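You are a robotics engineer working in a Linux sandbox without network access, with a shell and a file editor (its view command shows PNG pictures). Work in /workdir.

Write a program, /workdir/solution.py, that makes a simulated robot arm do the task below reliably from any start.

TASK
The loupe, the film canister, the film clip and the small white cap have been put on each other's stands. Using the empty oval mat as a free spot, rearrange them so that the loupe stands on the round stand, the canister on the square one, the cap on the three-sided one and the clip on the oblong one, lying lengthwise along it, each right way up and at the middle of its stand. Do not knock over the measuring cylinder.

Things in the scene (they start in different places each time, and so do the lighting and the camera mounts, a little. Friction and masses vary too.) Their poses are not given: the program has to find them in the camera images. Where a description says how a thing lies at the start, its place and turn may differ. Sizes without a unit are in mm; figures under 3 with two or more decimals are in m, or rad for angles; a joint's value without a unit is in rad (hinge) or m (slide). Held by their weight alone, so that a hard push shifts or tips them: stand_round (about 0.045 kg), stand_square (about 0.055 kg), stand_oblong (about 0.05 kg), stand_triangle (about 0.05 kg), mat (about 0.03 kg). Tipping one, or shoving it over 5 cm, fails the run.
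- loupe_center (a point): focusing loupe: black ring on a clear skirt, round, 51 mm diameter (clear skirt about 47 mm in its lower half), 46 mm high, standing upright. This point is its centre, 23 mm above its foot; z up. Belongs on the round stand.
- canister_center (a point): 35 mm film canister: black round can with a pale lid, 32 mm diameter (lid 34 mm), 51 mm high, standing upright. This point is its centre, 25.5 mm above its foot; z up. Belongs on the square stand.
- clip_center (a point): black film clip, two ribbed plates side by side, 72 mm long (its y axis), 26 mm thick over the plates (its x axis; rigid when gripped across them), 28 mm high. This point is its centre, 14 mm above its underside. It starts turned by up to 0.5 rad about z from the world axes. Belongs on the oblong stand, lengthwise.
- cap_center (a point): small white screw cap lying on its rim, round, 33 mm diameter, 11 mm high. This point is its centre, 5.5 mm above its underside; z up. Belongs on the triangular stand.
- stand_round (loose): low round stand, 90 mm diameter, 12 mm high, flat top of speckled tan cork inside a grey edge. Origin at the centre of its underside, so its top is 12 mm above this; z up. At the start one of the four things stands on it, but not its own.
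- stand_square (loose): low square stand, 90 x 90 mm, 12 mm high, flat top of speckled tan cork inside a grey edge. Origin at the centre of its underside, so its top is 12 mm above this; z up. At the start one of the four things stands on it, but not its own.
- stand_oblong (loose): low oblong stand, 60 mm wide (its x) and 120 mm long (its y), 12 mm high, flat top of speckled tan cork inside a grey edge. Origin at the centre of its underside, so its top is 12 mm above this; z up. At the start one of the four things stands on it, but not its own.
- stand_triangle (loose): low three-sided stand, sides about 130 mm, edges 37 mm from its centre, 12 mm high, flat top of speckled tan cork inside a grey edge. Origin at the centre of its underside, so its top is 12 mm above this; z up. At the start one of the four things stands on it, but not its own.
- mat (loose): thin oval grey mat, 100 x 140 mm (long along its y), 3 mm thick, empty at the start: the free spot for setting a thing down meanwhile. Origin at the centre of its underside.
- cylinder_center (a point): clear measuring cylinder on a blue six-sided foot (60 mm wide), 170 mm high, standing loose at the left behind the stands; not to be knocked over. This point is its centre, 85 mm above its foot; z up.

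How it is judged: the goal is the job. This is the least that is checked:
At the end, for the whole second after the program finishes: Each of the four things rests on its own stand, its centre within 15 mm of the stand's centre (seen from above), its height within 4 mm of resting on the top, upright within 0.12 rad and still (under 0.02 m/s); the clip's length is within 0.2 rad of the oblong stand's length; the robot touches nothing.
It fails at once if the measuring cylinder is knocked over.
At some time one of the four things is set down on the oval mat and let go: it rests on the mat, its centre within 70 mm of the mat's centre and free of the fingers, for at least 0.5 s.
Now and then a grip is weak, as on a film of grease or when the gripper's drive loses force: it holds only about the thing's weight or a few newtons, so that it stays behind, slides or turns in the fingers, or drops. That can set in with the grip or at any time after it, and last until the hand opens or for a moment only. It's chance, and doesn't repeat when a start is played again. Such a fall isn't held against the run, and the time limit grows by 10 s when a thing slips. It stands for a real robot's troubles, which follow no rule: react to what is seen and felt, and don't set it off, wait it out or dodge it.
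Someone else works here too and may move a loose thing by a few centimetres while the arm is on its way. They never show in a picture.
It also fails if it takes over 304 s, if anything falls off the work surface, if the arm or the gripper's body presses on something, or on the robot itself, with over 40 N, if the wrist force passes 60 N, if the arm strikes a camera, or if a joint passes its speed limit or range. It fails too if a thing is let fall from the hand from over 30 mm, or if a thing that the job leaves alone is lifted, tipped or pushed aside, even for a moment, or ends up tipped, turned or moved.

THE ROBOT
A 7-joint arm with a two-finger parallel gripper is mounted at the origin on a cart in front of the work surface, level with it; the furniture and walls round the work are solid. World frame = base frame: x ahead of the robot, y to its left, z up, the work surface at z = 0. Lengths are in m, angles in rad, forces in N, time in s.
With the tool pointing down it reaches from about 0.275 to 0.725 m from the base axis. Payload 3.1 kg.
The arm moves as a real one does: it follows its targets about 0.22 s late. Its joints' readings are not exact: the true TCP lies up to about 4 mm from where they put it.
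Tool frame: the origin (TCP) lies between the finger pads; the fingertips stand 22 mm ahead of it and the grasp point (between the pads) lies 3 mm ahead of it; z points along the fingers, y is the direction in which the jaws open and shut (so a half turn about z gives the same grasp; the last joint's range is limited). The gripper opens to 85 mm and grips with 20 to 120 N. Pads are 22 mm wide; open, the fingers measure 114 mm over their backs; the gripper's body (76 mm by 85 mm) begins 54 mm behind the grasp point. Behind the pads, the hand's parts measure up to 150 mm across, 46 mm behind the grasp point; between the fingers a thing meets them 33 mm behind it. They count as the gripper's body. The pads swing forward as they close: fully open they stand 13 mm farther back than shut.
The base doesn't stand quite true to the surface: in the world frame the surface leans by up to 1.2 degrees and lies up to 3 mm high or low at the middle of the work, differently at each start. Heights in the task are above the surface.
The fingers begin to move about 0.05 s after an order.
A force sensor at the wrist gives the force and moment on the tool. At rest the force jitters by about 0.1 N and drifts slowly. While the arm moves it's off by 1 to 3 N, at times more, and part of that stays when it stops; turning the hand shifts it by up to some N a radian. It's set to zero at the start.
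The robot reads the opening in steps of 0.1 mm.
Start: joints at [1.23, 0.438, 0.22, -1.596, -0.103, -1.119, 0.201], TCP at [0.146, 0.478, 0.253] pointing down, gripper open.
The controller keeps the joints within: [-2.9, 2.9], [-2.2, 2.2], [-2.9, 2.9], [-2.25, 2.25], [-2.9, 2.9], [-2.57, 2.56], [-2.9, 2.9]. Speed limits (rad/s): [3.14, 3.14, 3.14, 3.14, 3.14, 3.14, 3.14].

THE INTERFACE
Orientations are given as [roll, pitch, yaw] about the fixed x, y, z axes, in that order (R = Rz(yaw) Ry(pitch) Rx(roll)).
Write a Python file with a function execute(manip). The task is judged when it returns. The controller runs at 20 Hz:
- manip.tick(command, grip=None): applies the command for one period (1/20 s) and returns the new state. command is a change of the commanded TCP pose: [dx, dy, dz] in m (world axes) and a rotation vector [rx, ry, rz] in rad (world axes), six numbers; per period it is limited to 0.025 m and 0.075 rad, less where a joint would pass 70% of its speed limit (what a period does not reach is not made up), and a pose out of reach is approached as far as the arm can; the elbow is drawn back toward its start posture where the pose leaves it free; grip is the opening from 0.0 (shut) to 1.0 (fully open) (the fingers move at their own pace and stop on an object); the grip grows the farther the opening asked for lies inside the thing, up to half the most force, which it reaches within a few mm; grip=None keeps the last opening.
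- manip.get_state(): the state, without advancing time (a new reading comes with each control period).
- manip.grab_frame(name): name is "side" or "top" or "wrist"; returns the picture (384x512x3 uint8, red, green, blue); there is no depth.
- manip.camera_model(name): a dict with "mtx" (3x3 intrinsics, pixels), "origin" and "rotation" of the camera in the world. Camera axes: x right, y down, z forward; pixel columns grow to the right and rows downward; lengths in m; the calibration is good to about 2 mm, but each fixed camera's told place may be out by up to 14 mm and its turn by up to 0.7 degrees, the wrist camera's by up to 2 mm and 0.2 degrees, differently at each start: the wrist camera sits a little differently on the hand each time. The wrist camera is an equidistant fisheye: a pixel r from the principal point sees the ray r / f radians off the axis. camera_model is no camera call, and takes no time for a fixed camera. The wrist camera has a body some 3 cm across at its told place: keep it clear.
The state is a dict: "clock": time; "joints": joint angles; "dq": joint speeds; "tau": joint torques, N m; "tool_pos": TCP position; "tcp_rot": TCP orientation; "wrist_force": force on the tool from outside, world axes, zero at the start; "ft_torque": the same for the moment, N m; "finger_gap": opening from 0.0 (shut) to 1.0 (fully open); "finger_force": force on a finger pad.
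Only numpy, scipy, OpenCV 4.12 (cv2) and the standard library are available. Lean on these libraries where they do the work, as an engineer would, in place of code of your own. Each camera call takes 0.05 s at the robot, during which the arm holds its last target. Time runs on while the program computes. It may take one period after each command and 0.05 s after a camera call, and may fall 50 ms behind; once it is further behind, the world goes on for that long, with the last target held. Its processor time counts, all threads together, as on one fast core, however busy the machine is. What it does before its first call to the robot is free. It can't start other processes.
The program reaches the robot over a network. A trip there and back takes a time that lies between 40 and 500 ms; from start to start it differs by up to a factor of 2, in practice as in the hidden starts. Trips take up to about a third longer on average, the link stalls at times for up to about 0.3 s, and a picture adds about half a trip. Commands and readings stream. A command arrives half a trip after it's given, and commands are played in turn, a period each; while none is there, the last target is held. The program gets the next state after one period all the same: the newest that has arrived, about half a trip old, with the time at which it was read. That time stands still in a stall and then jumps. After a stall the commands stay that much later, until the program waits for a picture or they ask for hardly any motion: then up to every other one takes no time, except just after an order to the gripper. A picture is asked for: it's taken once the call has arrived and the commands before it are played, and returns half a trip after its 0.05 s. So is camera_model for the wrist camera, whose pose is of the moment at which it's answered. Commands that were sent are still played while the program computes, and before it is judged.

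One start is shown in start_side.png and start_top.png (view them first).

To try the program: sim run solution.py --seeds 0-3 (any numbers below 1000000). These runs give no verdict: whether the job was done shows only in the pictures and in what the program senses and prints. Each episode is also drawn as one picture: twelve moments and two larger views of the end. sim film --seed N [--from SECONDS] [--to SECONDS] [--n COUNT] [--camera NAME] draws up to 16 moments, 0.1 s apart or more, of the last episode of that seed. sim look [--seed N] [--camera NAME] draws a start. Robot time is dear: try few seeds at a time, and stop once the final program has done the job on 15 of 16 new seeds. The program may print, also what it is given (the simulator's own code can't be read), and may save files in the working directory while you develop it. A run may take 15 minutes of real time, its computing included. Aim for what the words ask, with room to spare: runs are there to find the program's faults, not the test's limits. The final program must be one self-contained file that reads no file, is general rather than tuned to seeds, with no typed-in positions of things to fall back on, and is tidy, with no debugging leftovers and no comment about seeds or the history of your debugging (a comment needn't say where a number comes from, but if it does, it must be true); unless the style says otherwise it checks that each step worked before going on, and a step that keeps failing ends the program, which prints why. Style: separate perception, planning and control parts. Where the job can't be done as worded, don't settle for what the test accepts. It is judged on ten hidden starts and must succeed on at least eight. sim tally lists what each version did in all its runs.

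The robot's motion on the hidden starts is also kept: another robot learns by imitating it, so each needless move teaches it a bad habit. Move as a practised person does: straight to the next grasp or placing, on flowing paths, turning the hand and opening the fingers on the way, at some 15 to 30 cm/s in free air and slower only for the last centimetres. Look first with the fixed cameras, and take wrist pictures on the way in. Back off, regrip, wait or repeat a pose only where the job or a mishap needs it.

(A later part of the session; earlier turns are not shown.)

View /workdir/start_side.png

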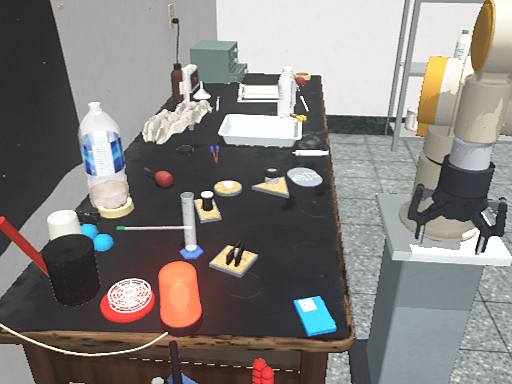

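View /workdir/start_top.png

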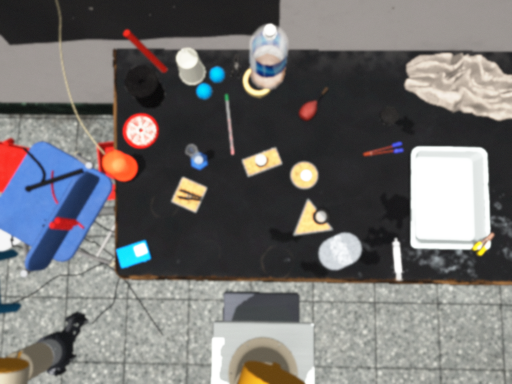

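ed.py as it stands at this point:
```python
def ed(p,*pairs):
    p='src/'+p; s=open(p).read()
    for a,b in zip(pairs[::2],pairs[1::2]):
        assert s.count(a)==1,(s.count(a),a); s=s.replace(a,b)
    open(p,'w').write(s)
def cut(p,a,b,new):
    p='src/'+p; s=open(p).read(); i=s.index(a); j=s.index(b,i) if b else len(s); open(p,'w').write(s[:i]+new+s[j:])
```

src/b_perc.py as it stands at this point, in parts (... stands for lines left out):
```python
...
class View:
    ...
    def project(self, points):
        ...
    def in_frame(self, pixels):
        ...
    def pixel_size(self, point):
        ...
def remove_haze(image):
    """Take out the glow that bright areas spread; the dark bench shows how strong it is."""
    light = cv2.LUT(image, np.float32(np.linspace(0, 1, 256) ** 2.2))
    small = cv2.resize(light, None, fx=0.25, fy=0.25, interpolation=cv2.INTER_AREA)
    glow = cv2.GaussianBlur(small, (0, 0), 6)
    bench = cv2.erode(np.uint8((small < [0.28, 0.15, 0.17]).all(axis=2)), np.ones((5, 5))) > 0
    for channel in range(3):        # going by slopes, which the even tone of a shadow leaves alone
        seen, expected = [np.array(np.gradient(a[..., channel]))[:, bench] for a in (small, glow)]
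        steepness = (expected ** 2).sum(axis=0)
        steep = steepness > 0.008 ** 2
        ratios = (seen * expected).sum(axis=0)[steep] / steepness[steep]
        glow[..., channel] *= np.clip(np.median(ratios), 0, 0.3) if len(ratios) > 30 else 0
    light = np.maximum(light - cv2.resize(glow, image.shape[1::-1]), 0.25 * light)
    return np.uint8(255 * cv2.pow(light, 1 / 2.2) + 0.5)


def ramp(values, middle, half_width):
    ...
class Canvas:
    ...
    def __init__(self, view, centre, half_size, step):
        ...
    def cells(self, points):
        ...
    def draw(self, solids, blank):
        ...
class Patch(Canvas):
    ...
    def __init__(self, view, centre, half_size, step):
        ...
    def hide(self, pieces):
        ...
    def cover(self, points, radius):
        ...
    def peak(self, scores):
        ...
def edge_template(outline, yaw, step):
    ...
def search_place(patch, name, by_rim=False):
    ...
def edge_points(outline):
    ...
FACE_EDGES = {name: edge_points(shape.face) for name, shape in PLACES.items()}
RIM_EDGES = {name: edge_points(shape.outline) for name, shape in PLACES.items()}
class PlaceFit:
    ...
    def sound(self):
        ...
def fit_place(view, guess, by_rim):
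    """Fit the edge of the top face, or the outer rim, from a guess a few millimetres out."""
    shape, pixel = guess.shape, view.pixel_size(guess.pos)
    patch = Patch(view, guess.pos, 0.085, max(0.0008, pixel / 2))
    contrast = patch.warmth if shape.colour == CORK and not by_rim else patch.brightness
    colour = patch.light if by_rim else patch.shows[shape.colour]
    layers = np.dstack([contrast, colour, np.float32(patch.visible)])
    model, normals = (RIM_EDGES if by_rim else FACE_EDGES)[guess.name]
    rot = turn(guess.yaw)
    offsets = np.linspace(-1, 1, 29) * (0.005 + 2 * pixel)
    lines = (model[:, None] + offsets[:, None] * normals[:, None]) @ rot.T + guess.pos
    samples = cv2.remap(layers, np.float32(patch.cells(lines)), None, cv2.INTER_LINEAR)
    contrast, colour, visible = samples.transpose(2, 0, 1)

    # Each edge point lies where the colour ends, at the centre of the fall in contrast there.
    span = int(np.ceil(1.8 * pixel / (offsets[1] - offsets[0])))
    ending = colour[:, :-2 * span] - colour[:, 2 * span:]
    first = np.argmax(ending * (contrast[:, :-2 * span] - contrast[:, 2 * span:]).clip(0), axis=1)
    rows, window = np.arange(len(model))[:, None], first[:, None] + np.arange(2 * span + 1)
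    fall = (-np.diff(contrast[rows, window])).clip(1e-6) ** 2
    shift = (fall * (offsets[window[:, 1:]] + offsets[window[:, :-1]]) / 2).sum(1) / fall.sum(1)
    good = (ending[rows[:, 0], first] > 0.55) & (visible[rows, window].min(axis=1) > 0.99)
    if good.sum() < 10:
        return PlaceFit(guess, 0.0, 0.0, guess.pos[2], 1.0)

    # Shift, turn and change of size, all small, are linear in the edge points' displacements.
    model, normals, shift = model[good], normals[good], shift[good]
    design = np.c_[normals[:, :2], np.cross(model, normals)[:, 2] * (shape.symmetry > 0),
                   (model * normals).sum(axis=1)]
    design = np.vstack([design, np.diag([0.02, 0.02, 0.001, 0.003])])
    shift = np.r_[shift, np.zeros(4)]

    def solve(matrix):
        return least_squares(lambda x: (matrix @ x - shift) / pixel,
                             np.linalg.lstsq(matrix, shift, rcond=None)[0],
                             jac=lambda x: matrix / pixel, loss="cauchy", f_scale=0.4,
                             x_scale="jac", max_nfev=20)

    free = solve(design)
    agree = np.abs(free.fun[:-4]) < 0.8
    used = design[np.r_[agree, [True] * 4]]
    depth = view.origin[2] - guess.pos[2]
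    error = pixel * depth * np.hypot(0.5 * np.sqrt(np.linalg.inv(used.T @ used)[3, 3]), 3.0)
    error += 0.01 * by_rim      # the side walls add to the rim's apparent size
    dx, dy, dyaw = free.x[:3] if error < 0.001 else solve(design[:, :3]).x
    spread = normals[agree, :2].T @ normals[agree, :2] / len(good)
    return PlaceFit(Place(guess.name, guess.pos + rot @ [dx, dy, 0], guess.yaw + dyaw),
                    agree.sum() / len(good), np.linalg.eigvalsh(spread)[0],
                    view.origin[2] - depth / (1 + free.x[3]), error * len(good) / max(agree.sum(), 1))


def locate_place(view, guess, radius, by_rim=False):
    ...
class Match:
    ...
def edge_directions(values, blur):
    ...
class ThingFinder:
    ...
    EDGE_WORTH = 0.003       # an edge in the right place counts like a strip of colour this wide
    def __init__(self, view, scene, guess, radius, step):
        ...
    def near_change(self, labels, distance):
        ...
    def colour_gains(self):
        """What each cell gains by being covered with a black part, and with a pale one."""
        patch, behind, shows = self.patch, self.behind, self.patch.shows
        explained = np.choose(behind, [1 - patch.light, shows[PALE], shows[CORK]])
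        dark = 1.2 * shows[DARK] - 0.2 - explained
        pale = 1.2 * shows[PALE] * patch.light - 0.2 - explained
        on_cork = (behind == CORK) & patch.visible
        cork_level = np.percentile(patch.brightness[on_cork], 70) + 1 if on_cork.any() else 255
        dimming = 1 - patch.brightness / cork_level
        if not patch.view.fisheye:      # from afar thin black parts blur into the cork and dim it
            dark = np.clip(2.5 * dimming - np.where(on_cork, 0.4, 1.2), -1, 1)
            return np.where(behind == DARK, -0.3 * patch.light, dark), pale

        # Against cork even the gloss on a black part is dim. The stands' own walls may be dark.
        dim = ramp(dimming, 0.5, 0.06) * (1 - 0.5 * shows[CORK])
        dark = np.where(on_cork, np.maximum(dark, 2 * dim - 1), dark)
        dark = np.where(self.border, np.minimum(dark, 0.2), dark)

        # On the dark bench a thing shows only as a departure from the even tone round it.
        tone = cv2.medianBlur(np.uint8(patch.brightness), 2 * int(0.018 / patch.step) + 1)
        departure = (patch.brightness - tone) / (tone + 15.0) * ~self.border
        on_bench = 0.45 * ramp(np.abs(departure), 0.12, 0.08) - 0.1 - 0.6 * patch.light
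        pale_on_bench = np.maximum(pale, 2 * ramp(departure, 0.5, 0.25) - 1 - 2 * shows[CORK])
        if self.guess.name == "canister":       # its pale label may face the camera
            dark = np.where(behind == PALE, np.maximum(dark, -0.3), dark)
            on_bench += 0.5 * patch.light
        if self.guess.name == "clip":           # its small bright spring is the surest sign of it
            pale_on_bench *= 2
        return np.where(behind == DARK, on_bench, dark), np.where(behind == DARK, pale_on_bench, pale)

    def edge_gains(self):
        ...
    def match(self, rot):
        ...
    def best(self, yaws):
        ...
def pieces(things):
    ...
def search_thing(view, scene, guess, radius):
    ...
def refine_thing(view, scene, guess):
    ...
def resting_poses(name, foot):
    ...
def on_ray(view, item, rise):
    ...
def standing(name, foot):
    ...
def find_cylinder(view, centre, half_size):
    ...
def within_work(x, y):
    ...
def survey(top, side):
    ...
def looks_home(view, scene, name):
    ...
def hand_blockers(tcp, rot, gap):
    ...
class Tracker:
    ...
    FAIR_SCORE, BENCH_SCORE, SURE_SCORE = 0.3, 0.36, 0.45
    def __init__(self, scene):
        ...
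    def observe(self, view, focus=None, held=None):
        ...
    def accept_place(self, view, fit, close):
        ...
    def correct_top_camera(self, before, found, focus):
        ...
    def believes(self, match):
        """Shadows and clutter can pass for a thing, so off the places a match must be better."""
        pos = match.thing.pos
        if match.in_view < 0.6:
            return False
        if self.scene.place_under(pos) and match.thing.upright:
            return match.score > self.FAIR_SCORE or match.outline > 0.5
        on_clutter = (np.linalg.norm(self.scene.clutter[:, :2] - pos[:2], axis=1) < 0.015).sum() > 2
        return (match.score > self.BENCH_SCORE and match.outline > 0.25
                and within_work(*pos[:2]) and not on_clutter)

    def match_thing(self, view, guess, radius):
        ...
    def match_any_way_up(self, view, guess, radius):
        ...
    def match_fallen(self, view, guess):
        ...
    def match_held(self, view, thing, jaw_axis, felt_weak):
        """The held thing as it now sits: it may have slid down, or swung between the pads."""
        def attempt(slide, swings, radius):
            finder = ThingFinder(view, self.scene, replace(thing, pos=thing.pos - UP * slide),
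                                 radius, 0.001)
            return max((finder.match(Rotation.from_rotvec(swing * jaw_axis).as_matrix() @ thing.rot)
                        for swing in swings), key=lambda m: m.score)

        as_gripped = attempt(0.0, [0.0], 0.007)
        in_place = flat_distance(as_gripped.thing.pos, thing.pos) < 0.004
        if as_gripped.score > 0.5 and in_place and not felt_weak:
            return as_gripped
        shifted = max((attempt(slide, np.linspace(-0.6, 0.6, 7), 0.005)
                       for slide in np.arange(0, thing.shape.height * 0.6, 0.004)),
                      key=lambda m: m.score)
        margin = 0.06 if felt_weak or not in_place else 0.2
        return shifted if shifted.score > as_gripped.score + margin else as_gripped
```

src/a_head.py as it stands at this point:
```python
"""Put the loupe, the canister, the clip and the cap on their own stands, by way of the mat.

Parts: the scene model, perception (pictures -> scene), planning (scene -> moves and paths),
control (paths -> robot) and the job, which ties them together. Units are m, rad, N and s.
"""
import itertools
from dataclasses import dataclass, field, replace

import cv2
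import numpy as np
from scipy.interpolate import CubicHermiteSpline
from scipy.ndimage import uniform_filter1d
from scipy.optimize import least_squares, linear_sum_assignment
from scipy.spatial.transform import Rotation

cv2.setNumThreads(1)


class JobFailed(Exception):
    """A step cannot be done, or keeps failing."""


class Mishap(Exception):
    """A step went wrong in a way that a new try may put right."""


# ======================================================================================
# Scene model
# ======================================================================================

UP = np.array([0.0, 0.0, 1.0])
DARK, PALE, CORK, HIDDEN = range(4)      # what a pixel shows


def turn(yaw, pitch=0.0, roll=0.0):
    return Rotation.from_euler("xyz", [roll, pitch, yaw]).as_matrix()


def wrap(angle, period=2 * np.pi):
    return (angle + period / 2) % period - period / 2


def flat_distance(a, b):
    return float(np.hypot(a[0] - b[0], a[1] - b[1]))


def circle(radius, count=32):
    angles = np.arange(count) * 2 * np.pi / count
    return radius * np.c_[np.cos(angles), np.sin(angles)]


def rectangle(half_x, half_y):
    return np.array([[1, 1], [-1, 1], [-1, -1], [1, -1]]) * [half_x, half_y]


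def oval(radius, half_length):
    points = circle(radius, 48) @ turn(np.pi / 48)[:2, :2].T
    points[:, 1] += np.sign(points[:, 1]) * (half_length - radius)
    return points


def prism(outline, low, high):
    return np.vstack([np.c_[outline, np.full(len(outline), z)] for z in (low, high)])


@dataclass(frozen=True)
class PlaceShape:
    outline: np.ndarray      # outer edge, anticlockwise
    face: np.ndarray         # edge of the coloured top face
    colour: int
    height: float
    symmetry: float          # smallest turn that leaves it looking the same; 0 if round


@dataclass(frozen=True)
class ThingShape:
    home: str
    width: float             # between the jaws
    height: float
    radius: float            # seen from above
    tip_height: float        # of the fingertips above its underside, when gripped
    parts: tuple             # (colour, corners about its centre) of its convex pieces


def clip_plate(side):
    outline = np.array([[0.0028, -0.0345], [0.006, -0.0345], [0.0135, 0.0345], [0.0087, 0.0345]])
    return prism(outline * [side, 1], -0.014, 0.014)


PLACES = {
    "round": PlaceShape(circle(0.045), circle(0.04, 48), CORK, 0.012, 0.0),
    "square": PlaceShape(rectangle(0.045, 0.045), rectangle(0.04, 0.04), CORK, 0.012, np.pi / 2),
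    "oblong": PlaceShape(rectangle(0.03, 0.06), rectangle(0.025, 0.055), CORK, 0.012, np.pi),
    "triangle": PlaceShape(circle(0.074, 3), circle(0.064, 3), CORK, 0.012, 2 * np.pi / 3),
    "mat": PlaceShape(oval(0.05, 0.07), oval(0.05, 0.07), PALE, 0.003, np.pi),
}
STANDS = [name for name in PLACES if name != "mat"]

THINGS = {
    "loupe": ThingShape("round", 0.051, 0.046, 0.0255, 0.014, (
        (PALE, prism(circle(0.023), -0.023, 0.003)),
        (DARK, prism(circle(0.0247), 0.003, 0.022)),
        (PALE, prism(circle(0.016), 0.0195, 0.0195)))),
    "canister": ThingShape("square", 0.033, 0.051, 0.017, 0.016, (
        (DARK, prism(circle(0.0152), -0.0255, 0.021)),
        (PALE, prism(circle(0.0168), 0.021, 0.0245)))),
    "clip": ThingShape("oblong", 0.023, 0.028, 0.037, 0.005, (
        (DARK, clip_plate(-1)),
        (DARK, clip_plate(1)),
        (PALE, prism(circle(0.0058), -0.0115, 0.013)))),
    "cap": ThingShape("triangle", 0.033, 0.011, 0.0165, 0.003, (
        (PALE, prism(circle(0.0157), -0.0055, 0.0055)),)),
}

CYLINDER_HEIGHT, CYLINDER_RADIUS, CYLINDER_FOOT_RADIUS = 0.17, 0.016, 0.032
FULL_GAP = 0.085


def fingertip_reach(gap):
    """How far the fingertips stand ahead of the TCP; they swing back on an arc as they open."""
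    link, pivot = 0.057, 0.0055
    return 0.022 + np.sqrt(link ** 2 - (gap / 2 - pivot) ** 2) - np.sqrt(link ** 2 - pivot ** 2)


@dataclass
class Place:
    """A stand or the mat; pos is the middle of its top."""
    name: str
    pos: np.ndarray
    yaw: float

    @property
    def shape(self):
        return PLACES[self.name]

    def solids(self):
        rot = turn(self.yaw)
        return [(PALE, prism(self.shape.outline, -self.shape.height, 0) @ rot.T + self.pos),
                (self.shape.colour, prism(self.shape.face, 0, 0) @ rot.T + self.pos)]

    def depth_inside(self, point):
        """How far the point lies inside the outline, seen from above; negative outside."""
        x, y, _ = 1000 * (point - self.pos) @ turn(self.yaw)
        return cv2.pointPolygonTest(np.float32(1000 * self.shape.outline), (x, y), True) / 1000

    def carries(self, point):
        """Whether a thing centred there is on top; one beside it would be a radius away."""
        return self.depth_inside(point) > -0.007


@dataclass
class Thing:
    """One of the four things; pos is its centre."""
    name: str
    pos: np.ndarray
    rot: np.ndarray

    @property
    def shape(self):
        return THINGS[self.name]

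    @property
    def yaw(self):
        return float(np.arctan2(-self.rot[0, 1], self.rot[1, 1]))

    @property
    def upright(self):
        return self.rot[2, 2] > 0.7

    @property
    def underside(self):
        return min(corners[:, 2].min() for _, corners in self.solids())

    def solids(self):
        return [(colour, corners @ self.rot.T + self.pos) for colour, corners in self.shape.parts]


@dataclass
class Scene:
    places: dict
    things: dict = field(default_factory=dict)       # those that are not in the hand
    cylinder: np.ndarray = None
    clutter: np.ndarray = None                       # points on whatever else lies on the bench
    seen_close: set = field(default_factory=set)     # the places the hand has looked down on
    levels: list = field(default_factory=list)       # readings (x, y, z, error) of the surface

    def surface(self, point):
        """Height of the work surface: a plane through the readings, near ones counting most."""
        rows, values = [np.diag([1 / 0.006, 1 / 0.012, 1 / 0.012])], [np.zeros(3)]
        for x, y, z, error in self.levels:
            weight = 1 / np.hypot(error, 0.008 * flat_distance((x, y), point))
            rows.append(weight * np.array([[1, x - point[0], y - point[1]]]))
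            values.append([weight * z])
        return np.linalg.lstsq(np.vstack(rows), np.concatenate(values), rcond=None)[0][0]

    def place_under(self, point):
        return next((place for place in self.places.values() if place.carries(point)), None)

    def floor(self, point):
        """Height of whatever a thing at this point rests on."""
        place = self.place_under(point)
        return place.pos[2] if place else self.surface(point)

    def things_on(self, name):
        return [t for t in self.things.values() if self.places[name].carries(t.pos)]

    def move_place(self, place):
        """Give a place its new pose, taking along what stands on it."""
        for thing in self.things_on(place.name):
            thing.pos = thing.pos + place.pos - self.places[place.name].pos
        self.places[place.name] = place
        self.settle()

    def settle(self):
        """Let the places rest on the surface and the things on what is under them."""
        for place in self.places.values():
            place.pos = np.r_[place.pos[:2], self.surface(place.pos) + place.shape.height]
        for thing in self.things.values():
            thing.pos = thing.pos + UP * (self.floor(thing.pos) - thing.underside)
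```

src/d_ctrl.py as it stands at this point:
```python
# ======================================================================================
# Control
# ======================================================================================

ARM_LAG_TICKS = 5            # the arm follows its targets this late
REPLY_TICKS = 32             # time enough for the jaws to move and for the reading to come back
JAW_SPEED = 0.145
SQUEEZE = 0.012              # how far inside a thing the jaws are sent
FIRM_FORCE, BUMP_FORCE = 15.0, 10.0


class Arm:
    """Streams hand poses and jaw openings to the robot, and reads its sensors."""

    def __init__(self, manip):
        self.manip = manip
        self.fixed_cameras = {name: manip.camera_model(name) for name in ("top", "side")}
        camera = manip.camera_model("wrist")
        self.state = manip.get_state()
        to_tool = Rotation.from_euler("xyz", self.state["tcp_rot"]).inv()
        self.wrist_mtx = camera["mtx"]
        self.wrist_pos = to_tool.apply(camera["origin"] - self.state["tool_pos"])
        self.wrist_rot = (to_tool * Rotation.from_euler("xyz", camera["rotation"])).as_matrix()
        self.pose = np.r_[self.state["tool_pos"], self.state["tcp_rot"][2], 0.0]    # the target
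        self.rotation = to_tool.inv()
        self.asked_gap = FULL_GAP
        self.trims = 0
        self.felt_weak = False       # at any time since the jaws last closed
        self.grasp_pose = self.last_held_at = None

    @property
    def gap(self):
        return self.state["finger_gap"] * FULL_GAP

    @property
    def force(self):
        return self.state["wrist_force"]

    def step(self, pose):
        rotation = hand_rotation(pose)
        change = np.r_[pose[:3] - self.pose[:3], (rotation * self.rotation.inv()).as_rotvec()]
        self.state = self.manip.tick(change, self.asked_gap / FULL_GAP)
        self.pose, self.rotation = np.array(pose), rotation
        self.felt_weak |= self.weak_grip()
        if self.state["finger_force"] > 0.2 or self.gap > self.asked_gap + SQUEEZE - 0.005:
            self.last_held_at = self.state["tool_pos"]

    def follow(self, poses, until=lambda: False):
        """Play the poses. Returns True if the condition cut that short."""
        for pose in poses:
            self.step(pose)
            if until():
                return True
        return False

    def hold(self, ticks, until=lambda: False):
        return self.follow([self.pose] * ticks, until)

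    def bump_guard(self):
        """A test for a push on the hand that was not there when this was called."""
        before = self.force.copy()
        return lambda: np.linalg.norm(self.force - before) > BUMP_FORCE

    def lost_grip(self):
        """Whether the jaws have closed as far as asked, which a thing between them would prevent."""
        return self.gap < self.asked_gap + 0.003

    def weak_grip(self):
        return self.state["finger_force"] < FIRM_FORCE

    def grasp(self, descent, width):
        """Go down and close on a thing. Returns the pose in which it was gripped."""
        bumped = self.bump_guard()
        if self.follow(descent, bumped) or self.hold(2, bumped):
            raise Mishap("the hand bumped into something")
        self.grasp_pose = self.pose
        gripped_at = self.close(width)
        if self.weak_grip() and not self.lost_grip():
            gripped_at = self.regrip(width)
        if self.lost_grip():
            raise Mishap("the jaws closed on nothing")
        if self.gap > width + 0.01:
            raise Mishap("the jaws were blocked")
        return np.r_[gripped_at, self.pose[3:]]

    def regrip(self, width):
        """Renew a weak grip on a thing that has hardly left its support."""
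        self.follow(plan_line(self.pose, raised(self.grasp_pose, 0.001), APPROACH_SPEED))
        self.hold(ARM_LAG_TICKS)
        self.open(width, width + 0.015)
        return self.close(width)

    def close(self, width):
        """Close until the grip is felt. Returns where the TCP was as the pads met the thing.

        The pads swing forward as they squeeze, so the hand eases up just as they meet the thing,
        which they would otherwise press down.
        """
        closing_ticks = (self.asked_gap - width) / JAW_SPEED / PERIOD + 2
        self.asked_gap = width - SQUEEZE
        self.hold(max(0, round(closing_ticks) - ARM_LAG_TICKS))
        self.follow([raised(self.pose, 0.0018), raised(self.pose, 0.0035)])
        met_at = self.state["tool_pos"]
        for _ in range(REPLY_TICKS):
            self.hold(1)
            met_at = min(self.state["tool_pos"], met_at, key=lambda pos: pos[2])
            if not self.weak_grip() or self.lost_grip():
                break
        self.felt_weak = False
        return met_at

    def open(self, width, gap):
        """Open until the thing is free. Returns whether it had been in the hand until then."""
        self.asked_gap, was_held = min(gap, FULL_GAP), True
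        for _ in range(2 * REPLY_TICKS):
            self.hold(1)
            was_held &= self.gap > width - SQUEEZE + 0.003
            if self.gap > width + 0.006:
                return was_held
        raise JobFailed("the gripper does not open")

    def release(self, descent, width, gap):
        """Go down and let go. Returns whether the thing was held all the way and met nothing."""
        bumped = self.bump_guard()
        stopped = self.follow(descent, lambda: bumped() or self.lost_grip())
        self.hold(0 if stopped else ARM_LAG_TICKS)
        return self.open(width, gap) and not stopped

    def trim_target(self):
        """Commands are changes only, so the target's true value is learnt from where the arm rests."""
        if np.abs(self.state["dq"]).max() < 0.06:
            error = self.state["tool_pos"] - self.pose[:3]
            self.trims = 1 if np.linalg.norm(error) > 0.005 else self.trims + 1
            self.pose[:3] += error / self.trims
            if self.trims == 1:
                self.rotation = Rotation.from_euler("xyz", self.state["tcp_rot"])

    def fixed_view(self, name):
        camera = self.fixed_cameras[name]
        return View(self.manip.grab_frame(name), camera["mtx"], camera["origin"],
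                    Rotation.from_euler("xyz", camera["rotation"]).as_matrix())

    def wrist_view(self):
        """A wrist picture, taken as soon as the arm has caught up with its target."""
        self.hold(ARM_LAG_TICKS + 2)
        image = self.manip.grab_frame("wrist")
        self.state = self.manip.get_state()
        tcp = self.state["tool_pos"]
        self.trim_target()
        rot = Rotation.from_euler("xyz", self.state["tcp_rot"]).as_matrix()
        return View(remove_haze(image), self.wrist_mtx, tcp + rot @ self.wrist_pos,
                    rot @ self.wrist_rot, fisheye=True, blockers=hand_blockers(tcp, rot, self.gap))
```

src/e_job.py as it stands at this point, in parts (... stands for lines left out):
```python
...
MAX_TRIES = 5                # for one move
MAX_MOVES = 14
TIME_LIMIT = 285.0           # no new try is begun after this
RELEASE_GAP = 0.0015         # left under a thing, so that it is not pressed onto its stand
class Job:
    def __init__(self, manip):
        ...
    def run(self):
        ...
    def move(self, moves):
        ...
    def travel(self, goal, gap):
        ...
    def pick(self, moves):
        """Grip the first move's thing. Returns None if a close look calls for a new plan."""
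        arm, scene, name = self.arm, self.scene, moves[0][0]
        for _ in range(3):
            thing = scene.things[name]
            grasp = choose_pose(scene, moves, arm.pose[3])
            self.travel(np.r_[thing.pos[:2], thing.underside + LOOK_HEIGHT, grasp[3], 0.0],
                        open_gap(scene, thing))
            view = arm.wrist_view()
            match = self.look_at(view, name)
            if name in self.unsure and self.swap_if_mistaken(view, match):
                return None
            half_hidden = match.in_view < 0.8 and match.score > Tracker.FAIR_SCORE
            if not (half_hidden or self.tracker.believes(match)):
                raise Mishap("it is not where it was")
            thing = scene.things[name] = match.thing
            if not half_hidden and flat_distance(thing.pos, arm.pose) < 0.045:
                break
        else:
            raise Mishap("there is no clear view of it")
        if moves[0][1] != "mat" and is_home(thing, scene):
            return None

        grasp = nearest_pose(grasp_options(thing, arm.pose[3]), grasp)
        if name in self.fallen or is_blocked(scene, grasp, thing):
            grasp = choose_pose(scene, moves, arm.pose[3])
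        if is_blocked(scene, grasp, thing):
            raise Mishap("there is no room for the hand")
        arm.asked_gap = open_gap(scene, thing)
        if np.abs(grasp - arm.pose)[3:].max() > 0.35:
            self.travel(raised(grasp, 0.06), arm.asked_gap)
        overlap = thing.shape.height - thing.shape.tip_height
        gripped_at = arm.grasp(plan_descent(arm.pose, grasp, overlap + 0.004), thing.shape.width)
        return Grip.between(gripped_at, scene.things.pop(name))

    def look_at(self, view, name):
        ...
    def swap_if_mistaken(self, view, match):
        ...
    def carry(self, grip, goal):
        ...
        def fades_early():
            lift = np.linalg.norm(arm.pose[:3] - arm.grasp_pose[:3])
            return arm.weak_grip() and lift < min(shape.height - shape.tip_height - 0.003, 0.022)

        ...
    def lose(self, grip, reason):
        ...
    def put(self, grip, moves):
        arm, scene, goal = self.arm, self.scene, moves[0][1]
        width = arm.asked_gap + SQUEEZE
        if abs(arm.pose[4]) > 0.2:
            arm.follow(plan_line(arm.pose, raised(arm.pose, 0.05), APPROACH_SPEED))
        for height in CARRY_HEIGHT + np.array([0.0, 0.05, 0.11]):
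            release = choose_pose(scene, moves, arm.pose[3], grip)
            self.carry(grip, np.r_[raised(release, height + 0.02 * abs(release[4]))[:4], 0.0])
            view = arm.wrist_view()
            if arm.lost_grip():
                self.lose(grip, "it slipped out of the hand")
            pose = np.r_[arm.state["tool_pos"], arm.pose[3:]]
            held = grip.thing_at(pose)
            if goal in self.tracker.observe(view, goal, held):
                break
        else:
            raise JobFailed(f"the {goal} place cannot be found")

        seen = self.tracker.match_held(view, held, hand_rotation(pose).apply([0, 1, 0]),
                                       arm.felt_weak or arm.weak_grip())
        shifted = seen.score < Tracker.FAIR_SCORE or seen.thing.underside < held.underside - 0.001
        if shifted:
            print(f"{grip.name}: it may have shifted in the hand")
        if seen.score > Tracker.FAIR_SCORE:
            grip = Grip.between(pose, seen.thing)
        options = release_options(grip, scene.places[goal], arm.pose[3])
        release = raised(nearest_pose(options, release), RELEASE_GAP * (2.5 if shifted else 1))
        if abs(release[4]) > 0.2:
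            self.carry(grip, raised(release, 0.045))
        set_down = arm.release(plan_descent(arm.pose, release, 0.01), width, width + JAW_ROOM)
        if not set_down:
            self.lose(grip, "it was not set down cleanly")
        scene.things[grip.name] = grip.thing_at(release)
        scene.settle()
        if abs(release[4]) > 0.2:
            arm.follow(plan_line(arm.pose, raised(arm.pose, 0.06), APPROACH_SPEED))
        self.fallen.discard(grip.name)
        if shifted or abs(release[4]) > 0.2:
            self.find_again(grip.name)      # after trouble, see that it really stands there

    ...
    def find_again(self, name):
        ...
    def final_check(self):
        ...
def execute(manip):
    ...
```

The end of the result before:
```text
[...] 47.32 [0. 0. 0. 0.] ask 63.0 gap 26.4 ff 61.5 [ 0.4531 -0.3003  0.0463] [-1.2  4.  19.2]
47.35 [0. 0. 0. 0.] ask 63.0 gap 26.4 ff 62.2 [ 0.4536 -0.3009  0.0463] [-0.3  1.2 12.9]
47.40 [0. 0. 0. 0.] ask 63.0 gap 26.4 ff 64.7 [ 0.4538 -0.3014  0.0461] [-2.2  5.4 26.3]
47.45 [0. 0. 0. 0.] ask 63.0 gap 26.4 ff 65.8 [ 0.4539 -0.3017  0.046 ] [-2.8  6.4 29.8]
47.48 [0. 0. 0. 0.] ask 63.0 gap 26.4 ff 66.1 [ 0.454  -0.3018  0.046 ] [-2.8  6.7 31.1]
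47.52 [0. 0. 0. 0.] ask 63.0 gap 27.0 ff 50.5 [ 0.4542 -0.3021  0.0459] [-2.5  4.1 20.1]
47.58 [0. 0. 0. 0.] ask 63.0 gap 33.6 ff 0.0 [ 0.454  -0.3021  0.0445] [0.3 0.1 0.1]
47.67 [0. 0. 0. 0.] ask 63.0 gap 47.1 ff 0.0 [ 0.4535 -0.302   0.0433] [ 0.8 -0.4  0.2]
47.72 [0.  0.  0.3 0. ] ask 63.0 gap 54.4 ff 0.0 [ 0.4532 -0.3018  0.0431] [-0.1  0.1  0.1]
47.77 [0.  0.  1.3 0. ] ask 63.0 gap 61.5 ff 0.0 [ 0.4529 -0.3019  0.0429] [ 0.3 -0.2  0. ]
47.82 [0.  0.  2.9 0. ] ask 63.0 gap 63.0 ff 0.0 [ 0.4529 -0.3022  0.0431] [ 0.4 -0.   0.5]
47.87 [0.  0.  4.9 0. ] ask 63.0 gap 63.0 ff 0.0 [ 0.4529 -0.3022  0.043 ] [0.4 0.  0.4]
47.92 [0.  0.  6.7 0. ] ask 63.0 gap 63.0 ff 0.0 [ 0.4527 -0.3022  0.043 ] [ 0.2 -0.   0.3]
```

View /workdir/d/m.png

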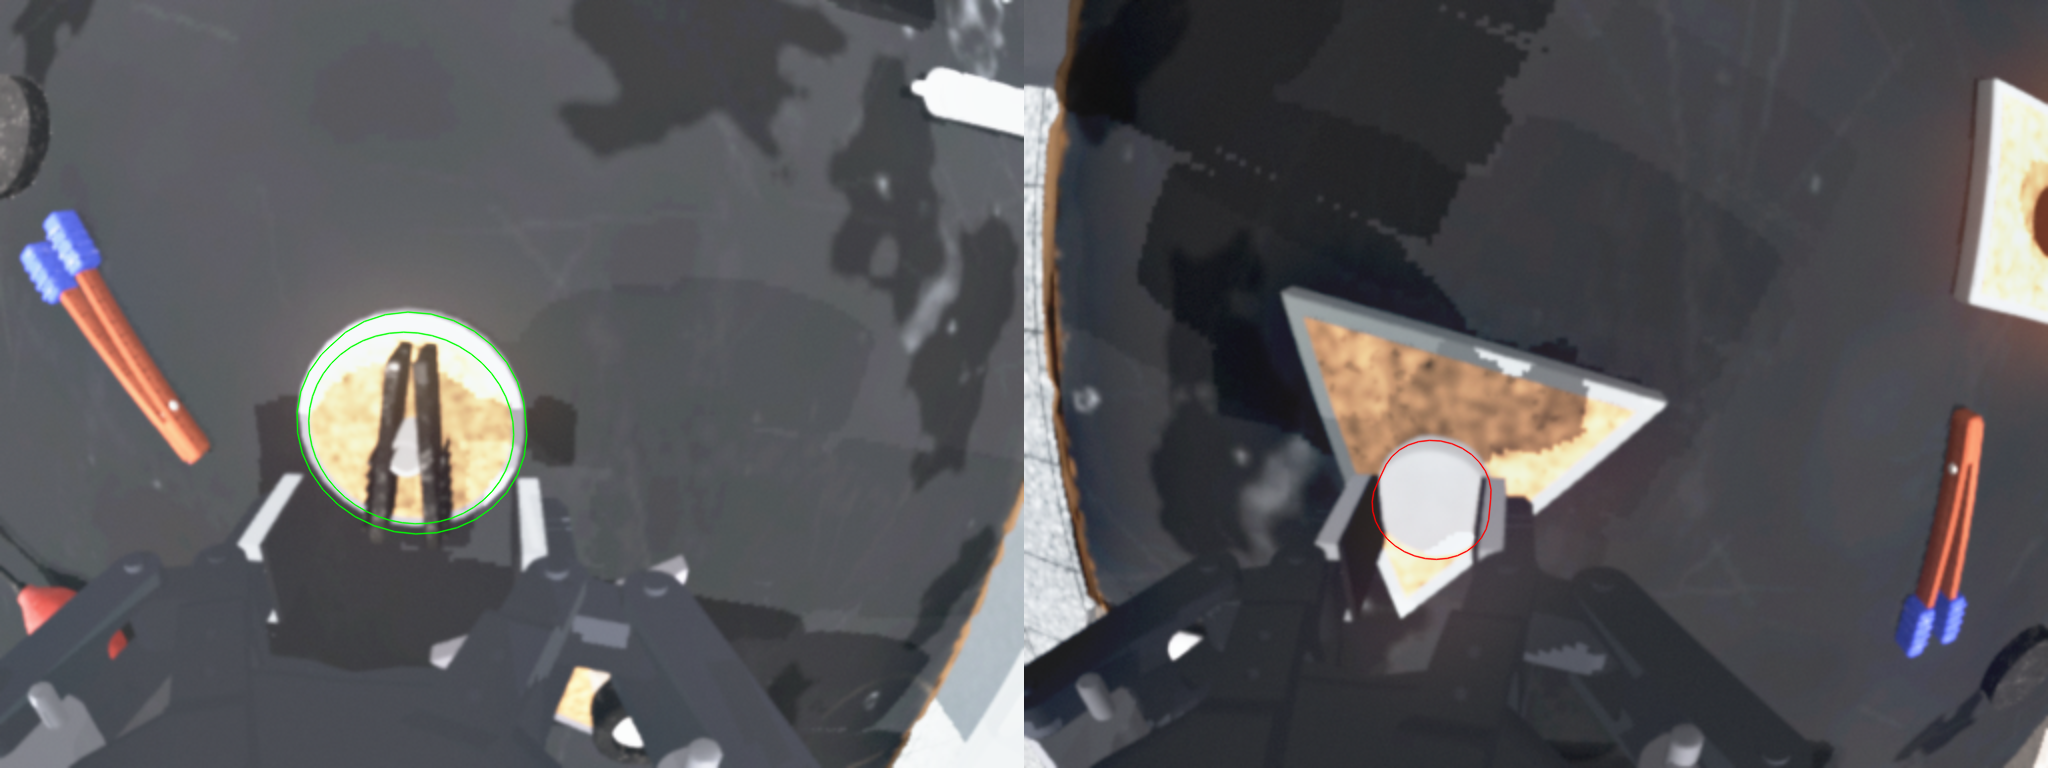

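```bash
cd /workdir; cat > capg.py <<'E'
import sys
exec(open('tl.py').read())
for fn in sorted(glob.glob(sys.argv[1])):
    r,S=load(fn); L=r['log']
    for j,s in enumerate(S[:-1]):
        v,sc,fo,held,w=s
        if not held and 'cap' in sc.things and flat_distance(sc.things['cap'].pos,w[2])<.02:
            g=[(l[2]['finger_gap']*85,l[2]['finger_force']) for l in L[w[1]:S[j+1][4][1]+25] if l[2]['finger_gap']*85<35]
            if g: print(fn,' '.join('%.1f/%.0f'%x for x in g[1::7]))
E
python3 capg.py 'd/[abef]/run*'
```

```text
d/a/run_3881023.pkl 28.9/60 28.9/62 28.9/62 28.9/59 28.9/59 28.9/59 28.9/59 28.9/59 28.9/59
d/a/run_3967593.pkl 28.7/59 31.7/1 31.6/1 21.0/0 21.0/0 21.0/0 21.0/0 21.0/0
d/a/run_3967593.pkl 28.3/59 28.3/60 28.3/60 28.3/59 28.3/59 28.3/59 28.3/59 28.3/59 28.3/59 28.3/59
d/a/run_4190602.pkl 28.5/59 28.5/60 28.5/60 28.5/59 28.5/59 28.5/59 28.5/59 28.5/59 28.5/59
d/a/run_4313203.pkl 32.4/0 28.9/60 28.9/60 28.9/59 28.9/59 28.9/59 28.9/59 28.9/59 28.2/59 28.2/59 28.2/59
d/b/run_3881023.pkl 28.3/59 28.3/59 28.2/59 28.2/59 28.2/59 28.2/59 28.2/59 28.2/59 28.2/59 28.2/59
d/b/run_3897440.pkl 28.7/59 28.7/60 28.7/60 28.7/59 28.7/59 28.7/59 28.7/59 28.7/59 28.7/59
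d/b/run_3948448.pkl 28.4/59 28.3/60 28.3/59 28.3/59 28.3/59 28.3/59 28.3/59 28.3/59 28.3/59
d/b/run_3967593.pkl 28.2/59 28.2/59 28.1/59 28.1/59 28.1/59 28.1/59 28.1/59 28.1/59 28.1/59 28.1/59
d/b/run_3976989.pkl 28.3/59 28.3/60 28.3/59 28.3/59 28.3/59 28.3/59 28.3/59 28.3/59 28.3/59
d/b/run_4108204.pkl 28.4/60 28.4/59 28.4/59 28.3/59 28.3/59 28.3/59 28.3/59 28.3/59 28.3/59 28.3/59
d/b/run_4136232.pkl 28.2/61 28.2/60 28.2/59 28.2/59 28.2/59 28.2/59 28.2/59 28.2/59 28.2/59 28.2/59 28.2/59
d/b/run_4284358.pkl 28.5/61 28.3/60 28.3/60 28.3/59 28.3/59 28.3/59 28.3/59 28.3/59 28.3/59 28.3/59
d/b/run_4313203.pkl 28.1/60 28.1/59 28.0/59 28.0/59 28.0/59 28.0/59 28.0/59 28.0/59 28.0/59 28.0/59 28.0/59 28.0/59
d/e/run_4108204.pkl 30.2/31 32.1/1 31.9/0 21.0/0 28.1/0 21.0/0 21.0/0
d/e/run_4108204.pkl 28.7/59 31.7/2 31.6/2 21.0/0 21.0/0 21.0/0 21.0/0
d/e/run_4108204.pkl 28.4/60 28.4/60 28.3/59 28.3/59 28.3/59 28.3/59 28.3/59 28.3/59 28.3/59 28.3/59
d/f/run_3626795.pkl 28.2/59 28.0/59 28.0/59 28.0/59 28.0/59 28.0/59 28.0/59 28.0/59 28.0/59 28.0/59
d/f/run_3750359.pkl 28.7/59 30.9/12 31.0/10 31.0/10 31.0/10 30.9/11 30.9/11 30.9/11 30.9/11 30.9/11
d/f/run_3851392.pkl 28.5/61 28.2/60 28.2/59 28.2/59 28.2/59 28.2/59 28.2/59 28.2/59 28.2/59 28.2/59 26.4/59 26.4/59 26.4/59 26.4/62
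d/f/run_3921651.pkl 28.4/59 28.3/59 28.3/59 28.3/59 28.3/59 28.3/59 28.3/59 28.3/59 28.3/59 28.3/59 28.3/59
d/f/run_3991809.pkl 31.2/6 28.3/59 28.2/59 28.2/59 28.2/59 28.2/59 28.2/59 28.2/59 28.2/59 28.2/59
d/f/run_4026743.pkl 28.1/59 28.1/59 28.0/59 28.0/59 28.0/59 28.0/59 28.0/59 28.0/59 28.0/59
d/f/run_4136415.pkl 28.7/59 28.5/59 28.5/59 28.5/59 28.5/59 28.5/59 28.5/59 28.5/59 28.5/59 28.5/59 28.5/59
d/f/run_4290565.pkl 28.7/60 28.7/59 28.7/59 28.7/59 28.7/59 28.7/59 28.7/59 28.7/59 28.7/59
```

```bash
cd /workdir; cat > ev2.py <<'E'
import sys
exec(open('tl.py').read())
gain=float(sys.argv[1]); E=[]; 
for f in sorted(glob.glob('d/[bfgh]/run*')):
    r,S=load(f); rows=[]
    for i,(v,sc,fo,held,_) in enumerate(S):
        if not fo: continue
        w=replace(v,blockers=(*v.blockers,*pieces([held]))) if held else v
        f0=locate_place(w,sc.places[fo],.075); im=np.uint8(np.clip(v.image*gain,0,255)); ft=locate_place(replace(w,image=im),sc.places[fo],.075); v=replace(v,image=im)
        rows.append((i,fo,f0,ft))
        if not held:
            tr=Tracker(sc); ok=fo in tr.observe(v,fo); t=min(sc.things.values(),key=lambda t:flat_distance(t.pos,_[2])); m=tr.match_thing(v,t,.06)
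            if not ok or not tr.believes(m) or m.score<.36 or flat_distance(m.thing.pos,t.pos)>.013: print(f,i,'THING',ok,t.name,tr.believes(m),'%.2f %.2f %.3f'%(m.score,m.outline,flat_distance(m.thing.pos,t.pos)))
    for i,fo,f0,ft in rows:
        ref=min((x[2] for x in rows if x[1]==fo),key=lambda x:x.height_error).height; e=(ft.height-ref)*1e3; E.append(e)
        if abs(e)>2 or not ft.sound: print(f,i,fo,'err %.1f sig %.1f cov %.2f'%(e,ft.height_error*1e3,ft.coverage),ft.sound)
print(gain,len(E),np.median(np.abs(E)))
E
export OMP_NUM_THREADS=1; python3 ev2.py 1 > d/o0.txt &
sleep 3; python3 - <<'E'
from ed import *
ed('b_perc.py','''    light = np.maximum(light - cv2.resize(glow, image.shape[1::-1]), 0.25 * light)
''','''    glow = cv2.resize(glow, image.shape[1::-1]) * (1 - light * light * light)   # white stays white
    light = np.maximum(light - glow, 0.25 * light)
''','''    layers = np.dstack([contrast, colour, np.float32(patch.visible)])
''','''    layers = np.dstack([contrast, colour, np.float32(patch.visible), patch.brightness])
''','''    lines = (model[:, None] + offsets[:, None] * normals[:, None]) @ rot.T + guess.pos
    samples = cv2.remap(layers, np.float32(patch.cells(lines)), None, cv2.INTER_LINEAR)
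    contrast, colour, visible = samples.transpose(2, 0, 1)
''','''
    def sample(outward):
        points = (model[:, None] + outward[..., None] * normals[:, None]) @ rot.T + guess.pos
        cells = np.float32(patch.cells(points))
        return cv2.remap(layers, cells, None, cv2.INTER_LINEAR).transpose(2, 0, 1)

    contrast, colour, visible, _ = sample(offsets)
''','''    if good.sum() < 10:''','''    if shape.colour == CORK and not by_rim:
        # The cork's true edge, unlike a shadow's, has the rim, the wall and then the bench beyond it.
        ray = (view.origin - guess.pos) @ rot - model
        wall = shape.height * (ray * normals).sum(axis=1).clip(0) / ray[:, 2]
        on_rim, beyond = sample(np.c_[shift + 0.002, shift + 0.006 + wall + 1.5 * pixel])[3].T
        good &= beyond < 0.8 * on_rim
    if good.sum() < 10:''','patch = Patch(view, guess.pos, 0.085, max','patch = Patch(view, guess.pos, 0.092, max',
'''    def solve(matrix):
        return least_squares(lambda x: (matrix @ x - shift) / pixel,
                             np.linalg.lstsq(matrix, shift, rcond=None)[0],
''','''    def solve(matrix, start):
        return least_squares(lambda x: (matrix @ x - shift) / pixel, start,
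''','''    free = solve(design)
''','''    plain = np.linalg.lstsq(design, shift, rcond=None)[0]
    rigid = solve(design[:, :3], plain[:3])
    free = min(solve(design, plain), solve(design, np.r_[rigid.x, 0]), key=lambda fit: fit.cost)
''','solve(design[:, :3]).x','rigid.x','error * len(good) / max(agree.sum(), 1))','0.8 * error * (len(good) / max(agree.sum(), 1)) ** 2)',
'''        dark = np.where(self.border, np''','''        kernel = np.ones((2 * int(0.011 / patch.step) + 1,) * 2)
        surround = cv2.morphologyEx(patch.brightness, cv2.MORPH_CLOSE, kernel) + 1
        dark = np.maximum(dark, 1.6 * ramp(1 - patch.brightness / surround, 0.24, 0.12) - 1)
        dark = np.where(self.border, np''','''        # Against cork even the gloss on a black part is dim. The stands' own walls may be dark.
''','''        # Under gloss or glare a black part is still dimmer than the cork or mat round it.
        # At a place's border darkness means little, for the stands' own walls may be dark.
''','''                       for slide in np.arange(0, thing.shape.height * 0.6, 0.004)),''','''                       for slide in np.linspace(0, 0.85 * thing.shape.overlap, 8)),''','match.outline > 0.5','match.outline > 0.45')
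import re
for p in ('b_perc.py','d_ctrl.py','e_job.py'):
    s=open('src/'+p).read().replace('felt_weak','felt_slip'); open('src/'+p,'w').write(s)
ed('a_head.py','''of its convex pieces
''','''of its convex pieces

    @property
    def overlap(self):
        """How far the pads reach down its sides."""
        return self.height - self.tip_height
''')
ed('d_ctrl.py','''        self.felt_slip |= self.weak_grip()
        if self.state["finger_force"] > 0.2 or self.gap > self.asked_gap + SQUEEZE - 0.005:
            self.last_held_at = self.state["tool_pos"]
''','''        self.feel_grip()

    def feel_grip(self):
        """Note where a thing was last felt, and any fading of the force or creep of the jaws."""
        if self.state["finger_force"] > 0.2 or self.gap > self.asked_gap + SQUEEZE - 0.005:
            self.last_held_at = self.state["tool_pos"]
        if self.firm_gap is None and self.state["finger_force"] > FULL_FORCE:
            self.firm_gap = self.gap
        self.felt_slip |= self.weak_grip() or abs(self.gap - (self.firm_gap or self.gap)) > 0.0008
''','FIRM_FORCE, BUMP_FORCE = 15.0, 10.0','FIRM_FORCE, FULL_FORCE = 15.0, 56.0      # on a pad\nBUMP_FORCE = 10.0            # at the wrist','self.grasp_pose = self.last_held_at = None','self.grasp_pose = self.last_held_at = self.firm_gap = None',
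'''        self.felt_slip = False
        return''','''        self.felt_slip, self.firm_gap = False, None
        return''','''        self.trim_target()
''','''        self.trim_target()
        self.feel_grip()
''')
ed('e_job.py','arm.felt_slip or arm.weak_grip())','arm.felt_slip)','2.5 if shifted else 1','2.5 if shifted or arm.felt_slip else 1','''        overlap = thing.shape.height - thing.shape.tip_height
        gripped_at = arm.grasp(plan_descent(arm.pose, grasp, overlap + 0.004), thing.shape.width)
''','''        descent = plan_descent(arm.pose, grasp, thing.shape.overlap + 0.004)
        gripped_at = arm.grasp(descent, thing.shape.width)
''','shape.height - shape.tip_height - 0.003','shape.overlap - 0.003')
E
python3 ev2.py 1 > d/o1.txt & python3 ev2.py 1.25 > d/o2.txt & python3 ev2.py 0.8 > d/o3.txt; wait; tail -n 60 d/o[0-3].txt
```

```text
==> d/o0.txt <==
d/b/run_3897440.pkl 1 mat err 3.0 sig 0.7 cov 0.64 True
d/b/run_3897440.pkl 7 mat err 2.8 sig 0.9 cov 0.56 True
d/b/run_4284358.pkl 7 mat err -2.4 sig 0.7 cov 0.58 True
d/b/run_4284358.pkl 9 round err -2.8 sig 1.1 cov 0.58 True
d/f/run_3750359.pkl 1 mat err -2.2 sig 0.8 cov 0.61 True
d/f/run_3822815.pkl 2 THING True clip False 0.04 0.47 0.000
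d/f/run_3822815.pkl 4 THING True clip False 0.10 0.07 0.044
d/f/run_3822815.pkl 6 THING True clip False 0.07 0.47 0.000
d/f/run_3822815.pkl 8 THING True clip False 0.10 0.07 0.042
d/f/run_3822815.pkl 10 THING True clip False 0.10 0.06 0.043
d/f/run_3921651.pkl 3 THING True clip True 0.27 0.53 0.000
d/f/run_3921651.pkl 12 round err -2.3 sig 1.3 cov 0.54 True
d/f/run_4026743.pkl 3 triangle err -2.2 sig 0.9 cov 0.54 True
d/f/run_4290565.pkl 2 round err -8.7 sig 2.1 cov 0.35 True
d/f/run_4290565.pkl 4 triangle err -2.2 sig 1.0 cov 0.61 True
d/f/run_4290565.pkl 10 square err 2.2 sig 0.8 cov 1.00 True
1.0 206 0.08686519125251924

==> d/o1.txt <==
d/b/run_3897440.pkl 1 mat err 3.0 sig 0.8 cov 0.64 True
d/b/run_3897440.pkl 7 mat err 2.8 sig 1.3 cov 0.56 True
d/b/run_4284358.pkl 7 mat err -2.3 sig 1.0 cov 0.58 True
d/b/run_4284358.pkl 9 round err -2.7 sig 1.5 cov 0.58 True
d/f/run_3750359.pkl 1 mat err -2.2 sig 1.1 cov 0.61 True
d/f/run_3921651.pkl 12 round err -2.3 sig 1.9 cov 0.54 True
d/f/run_4026743.pkl 3 triangle err -2.2 sig 1.4 cov 0.54 True
d/f/run_4290565.pkl 4 triangle err -2.2 sig 1.4 cov 0.61 True
d/f/run_4290565.pkl 10 square err 2.2 sig 0.7 cov 1.00 True
1.0 206 0.08958955233588639

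==> d/o2.txt <==
d/b/run_3897440.pkl 2 THING True canister True 0.05 0.52 0.004
d/b/run_3897440.pkl 1 mat err 2.2 sig 6.5 cov 0.31 True
d/b/run_3897440.pkl 7 mat err 2.1 sig 5.2 cov 0.33 True
d/b/run_3897440.pkl 12 round err -2.3 sig 6.3 cov 0.42 True
d/b/run_3948448.pkl 5 oblong err -3.7 sig 9.8 cov 0.26 True
d/b/run_3948448.pkl 6 triangle err -3.3 sig 1.8 cov 0.53 True
d/b/run_3967593.pkl 0 square err -2.1 sig 0.8 cov 0.74 True
d/b/run_4108204.pkl 2 triangle err -2.2 sig 1.6 cov 0.53 True
d/b/run_4108204.pkl 3 round err -2.5 sig 7.0 cov 0.29 True
d/b/run_4108204.pkl 6 oblong err -2.7 sig 1.3 cov 0.59 True
d/b/run_4136232.pkl 0 oblong err -2.9 sig 1.0 cov 0.67 True
d/b/run_4136232.pkl 8 square err -2.1 sig 0.6 cov 0.80 True
d/b/run_4136232.pkl 9 triangle err -2.3 sig 1.0 cov 0.58 True
d/b/run_4136232.pkl 11 square err -2.5 sig 1.5 cov 0.55 True
d/b/run_4136232.pkl 12 square err -3.9 sig 1.1 cov 0.79 True
d/b/run_4284358.pkl 7 mat err -2.1 sig 1.0 cov 0.58 True
d/b/run_4284358.pkl 9 round err -2.6 sig 1.5 cov 0.58 True
d/b/run_4313203.pkl 2 square err -2.1 sig 0.8 cov 0.72 True
d/b/run_4313203.pkl 4 oblong err -2.2 sig 2.3 cov 0.45 True
d/f/run_3626795.pkl 0 THING True canister False 0.00 0.00 0.073
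d/f/run_3750359.pkl 1 mat err -2.1 sig 1.1 cov 0.61 True
d/f/run_3750359.pkl 5 round err 2.3 sig 4.8 cov 0.44 True
d/f/run_3750359.pkl 10 square err -3.4 sig 3.1 cov 0.41 True
d/f/run_3750359.pkl 11 square err -4.2 sig 2.3 cov 0.56 True
d/f/run_3822815.pkl 2 THING True clip False 0.17 0.37 0.001
d/f/run_3822815.pkl 4 THING True clip False 0.20 0.36 0.001
d/f/run_3822815.pkl 6 THING True clip False 0.19 0.36 0.001
d/f/run_3822815.pkl 8 THING True clip False 0.20 0.36 0.001
d/f/run_3822815.pkl 10 THING True clip False 0.20 0.35 0.001
d/f/run_3822815.pkl 2 round err 2.3 sig 4.5 cov 0.44 True
d/f/run_3822815.pkl 4 round err 3.2 sig 3.5 cov 0.48 True
d/f/run_3822815.pkl 6 round err 2.2 sig 3.5 cov 0.48 True
d/f/run_3822815.pkl 8 round err 3.1 sig 3.5 cov 0.48 True
d/f/run_3822815.pkl 10 round err 2.4 sig 3.4 cov 0.48 True
d/f/run_3851392.pkl 12 round err -2.0 sig 1.7 cov 0.69 True
d/f/run_3921651.pkl 0 oblong err -2.7 sig 3.1 cov 0.43 True
d/f/run_3921651.pkl 3 square err 2.0 sig 2.9 cov 0.45 True
d/f/run_3921651.pkl 13 round err -3.5 sig 1.7 cov 0.69 True
d/f/run_3991809.pkl 4 THING True canister True 0.18 0.75 0.002
d/f/run_3991809.pkl 2 square err -3.1 sig 3.4 cov 0.39 True
d/f/run_3991809.pkl 5 square err -2.2 sig 6.3 cov 0.27 True
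d/f/run_3991809.pkl 6 round err -3.1 sig 4.9 cov 0.38 True
d/f/run_3991809.pkl 10 round err -5.6 sig 13.5 cov 0.29 True
d/f/run_4026743.pkl 0 triangle err -2.2 sig 1.1 cov 0.66 True
d/f/run_4026743.pkl 2 round err -2.3 sig 0.6 cov 0.85 True
d/f/run_4026743.pkl 3 triangle err -3.4 sig 1.6 cov 0.52 True
d/f/run_4026743.pkl 5 round err -2.9 sig 2.3 cov 0.48 True
d/f/run_4026743.pkl 11 oblong err -2.7 sig 3.0 cov 0.42 True
d/f/run_4136415.pkl 0 round err -2.3 sig 3.3 cov 0.42 True
d/f/run_4136415.pkl 2 triangle err -3.0 sig 1.3 cov 0.58 True
d/f/run_4136415.pkl 7 square err 2.0 sig 1.9 cov 0.49 True
d/f/run_4290565.pkl 3 oblong err 1.5 sig 10.6 cov 0.21 False
d/f/run_4290565.pkl 4 triangle err -4.4 sig 1.8 cov 0.54 True
d/f/run_4290565.pkl 5 round err -2.1 sig 4.2 cov 0.33 True
1.25 206 0.7759756215590108

==> d/o3.txt <==
d/b/run_3897440.pkl 1 mat err 3.1 sig 0.8 cov 0.67 True
d/b/run_3897440.pkl 7 mat err 2.8 sig 1.3 cov 0.56 True
d/b/run_3897440.pkl 12 round err -3.8 sig 4.2 cov 0.50 True
d/b/run_4284358.pkl 7 mat err -2.3 sig 1.0 cov 0.58 True
d/b/run_4284358.pkl 9 round err -2.8 sig 1.5 cov 0.58 True
d/f/run_3626795.pkl 1 mat err -1.1 sig 35.7 cov 0.19 False
d/f/run_3750359.pkl 1 mat err -2.2 sig 1.1 cov 0.61 True
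d/f/run_3822815.pkl 4 round err 2.1 sig 2.2 cov 0.52 True
d/f/run_4026743.pkl 3 triangle err -2.3 sig 1.4 cov 0.54 True
d/f/run_4290565.pkl 4 triangle err -2.3 sig 1.4 cov 0.61 True
d/f/run_4290565.pkl 5 round err -0.3 sig 11.8 cov 0.21 False
d/f/run_4290565.pkl 10 square err 2.2 sig 0.7 cov 0.99 True
0.8 206 0.24907281506000856
```

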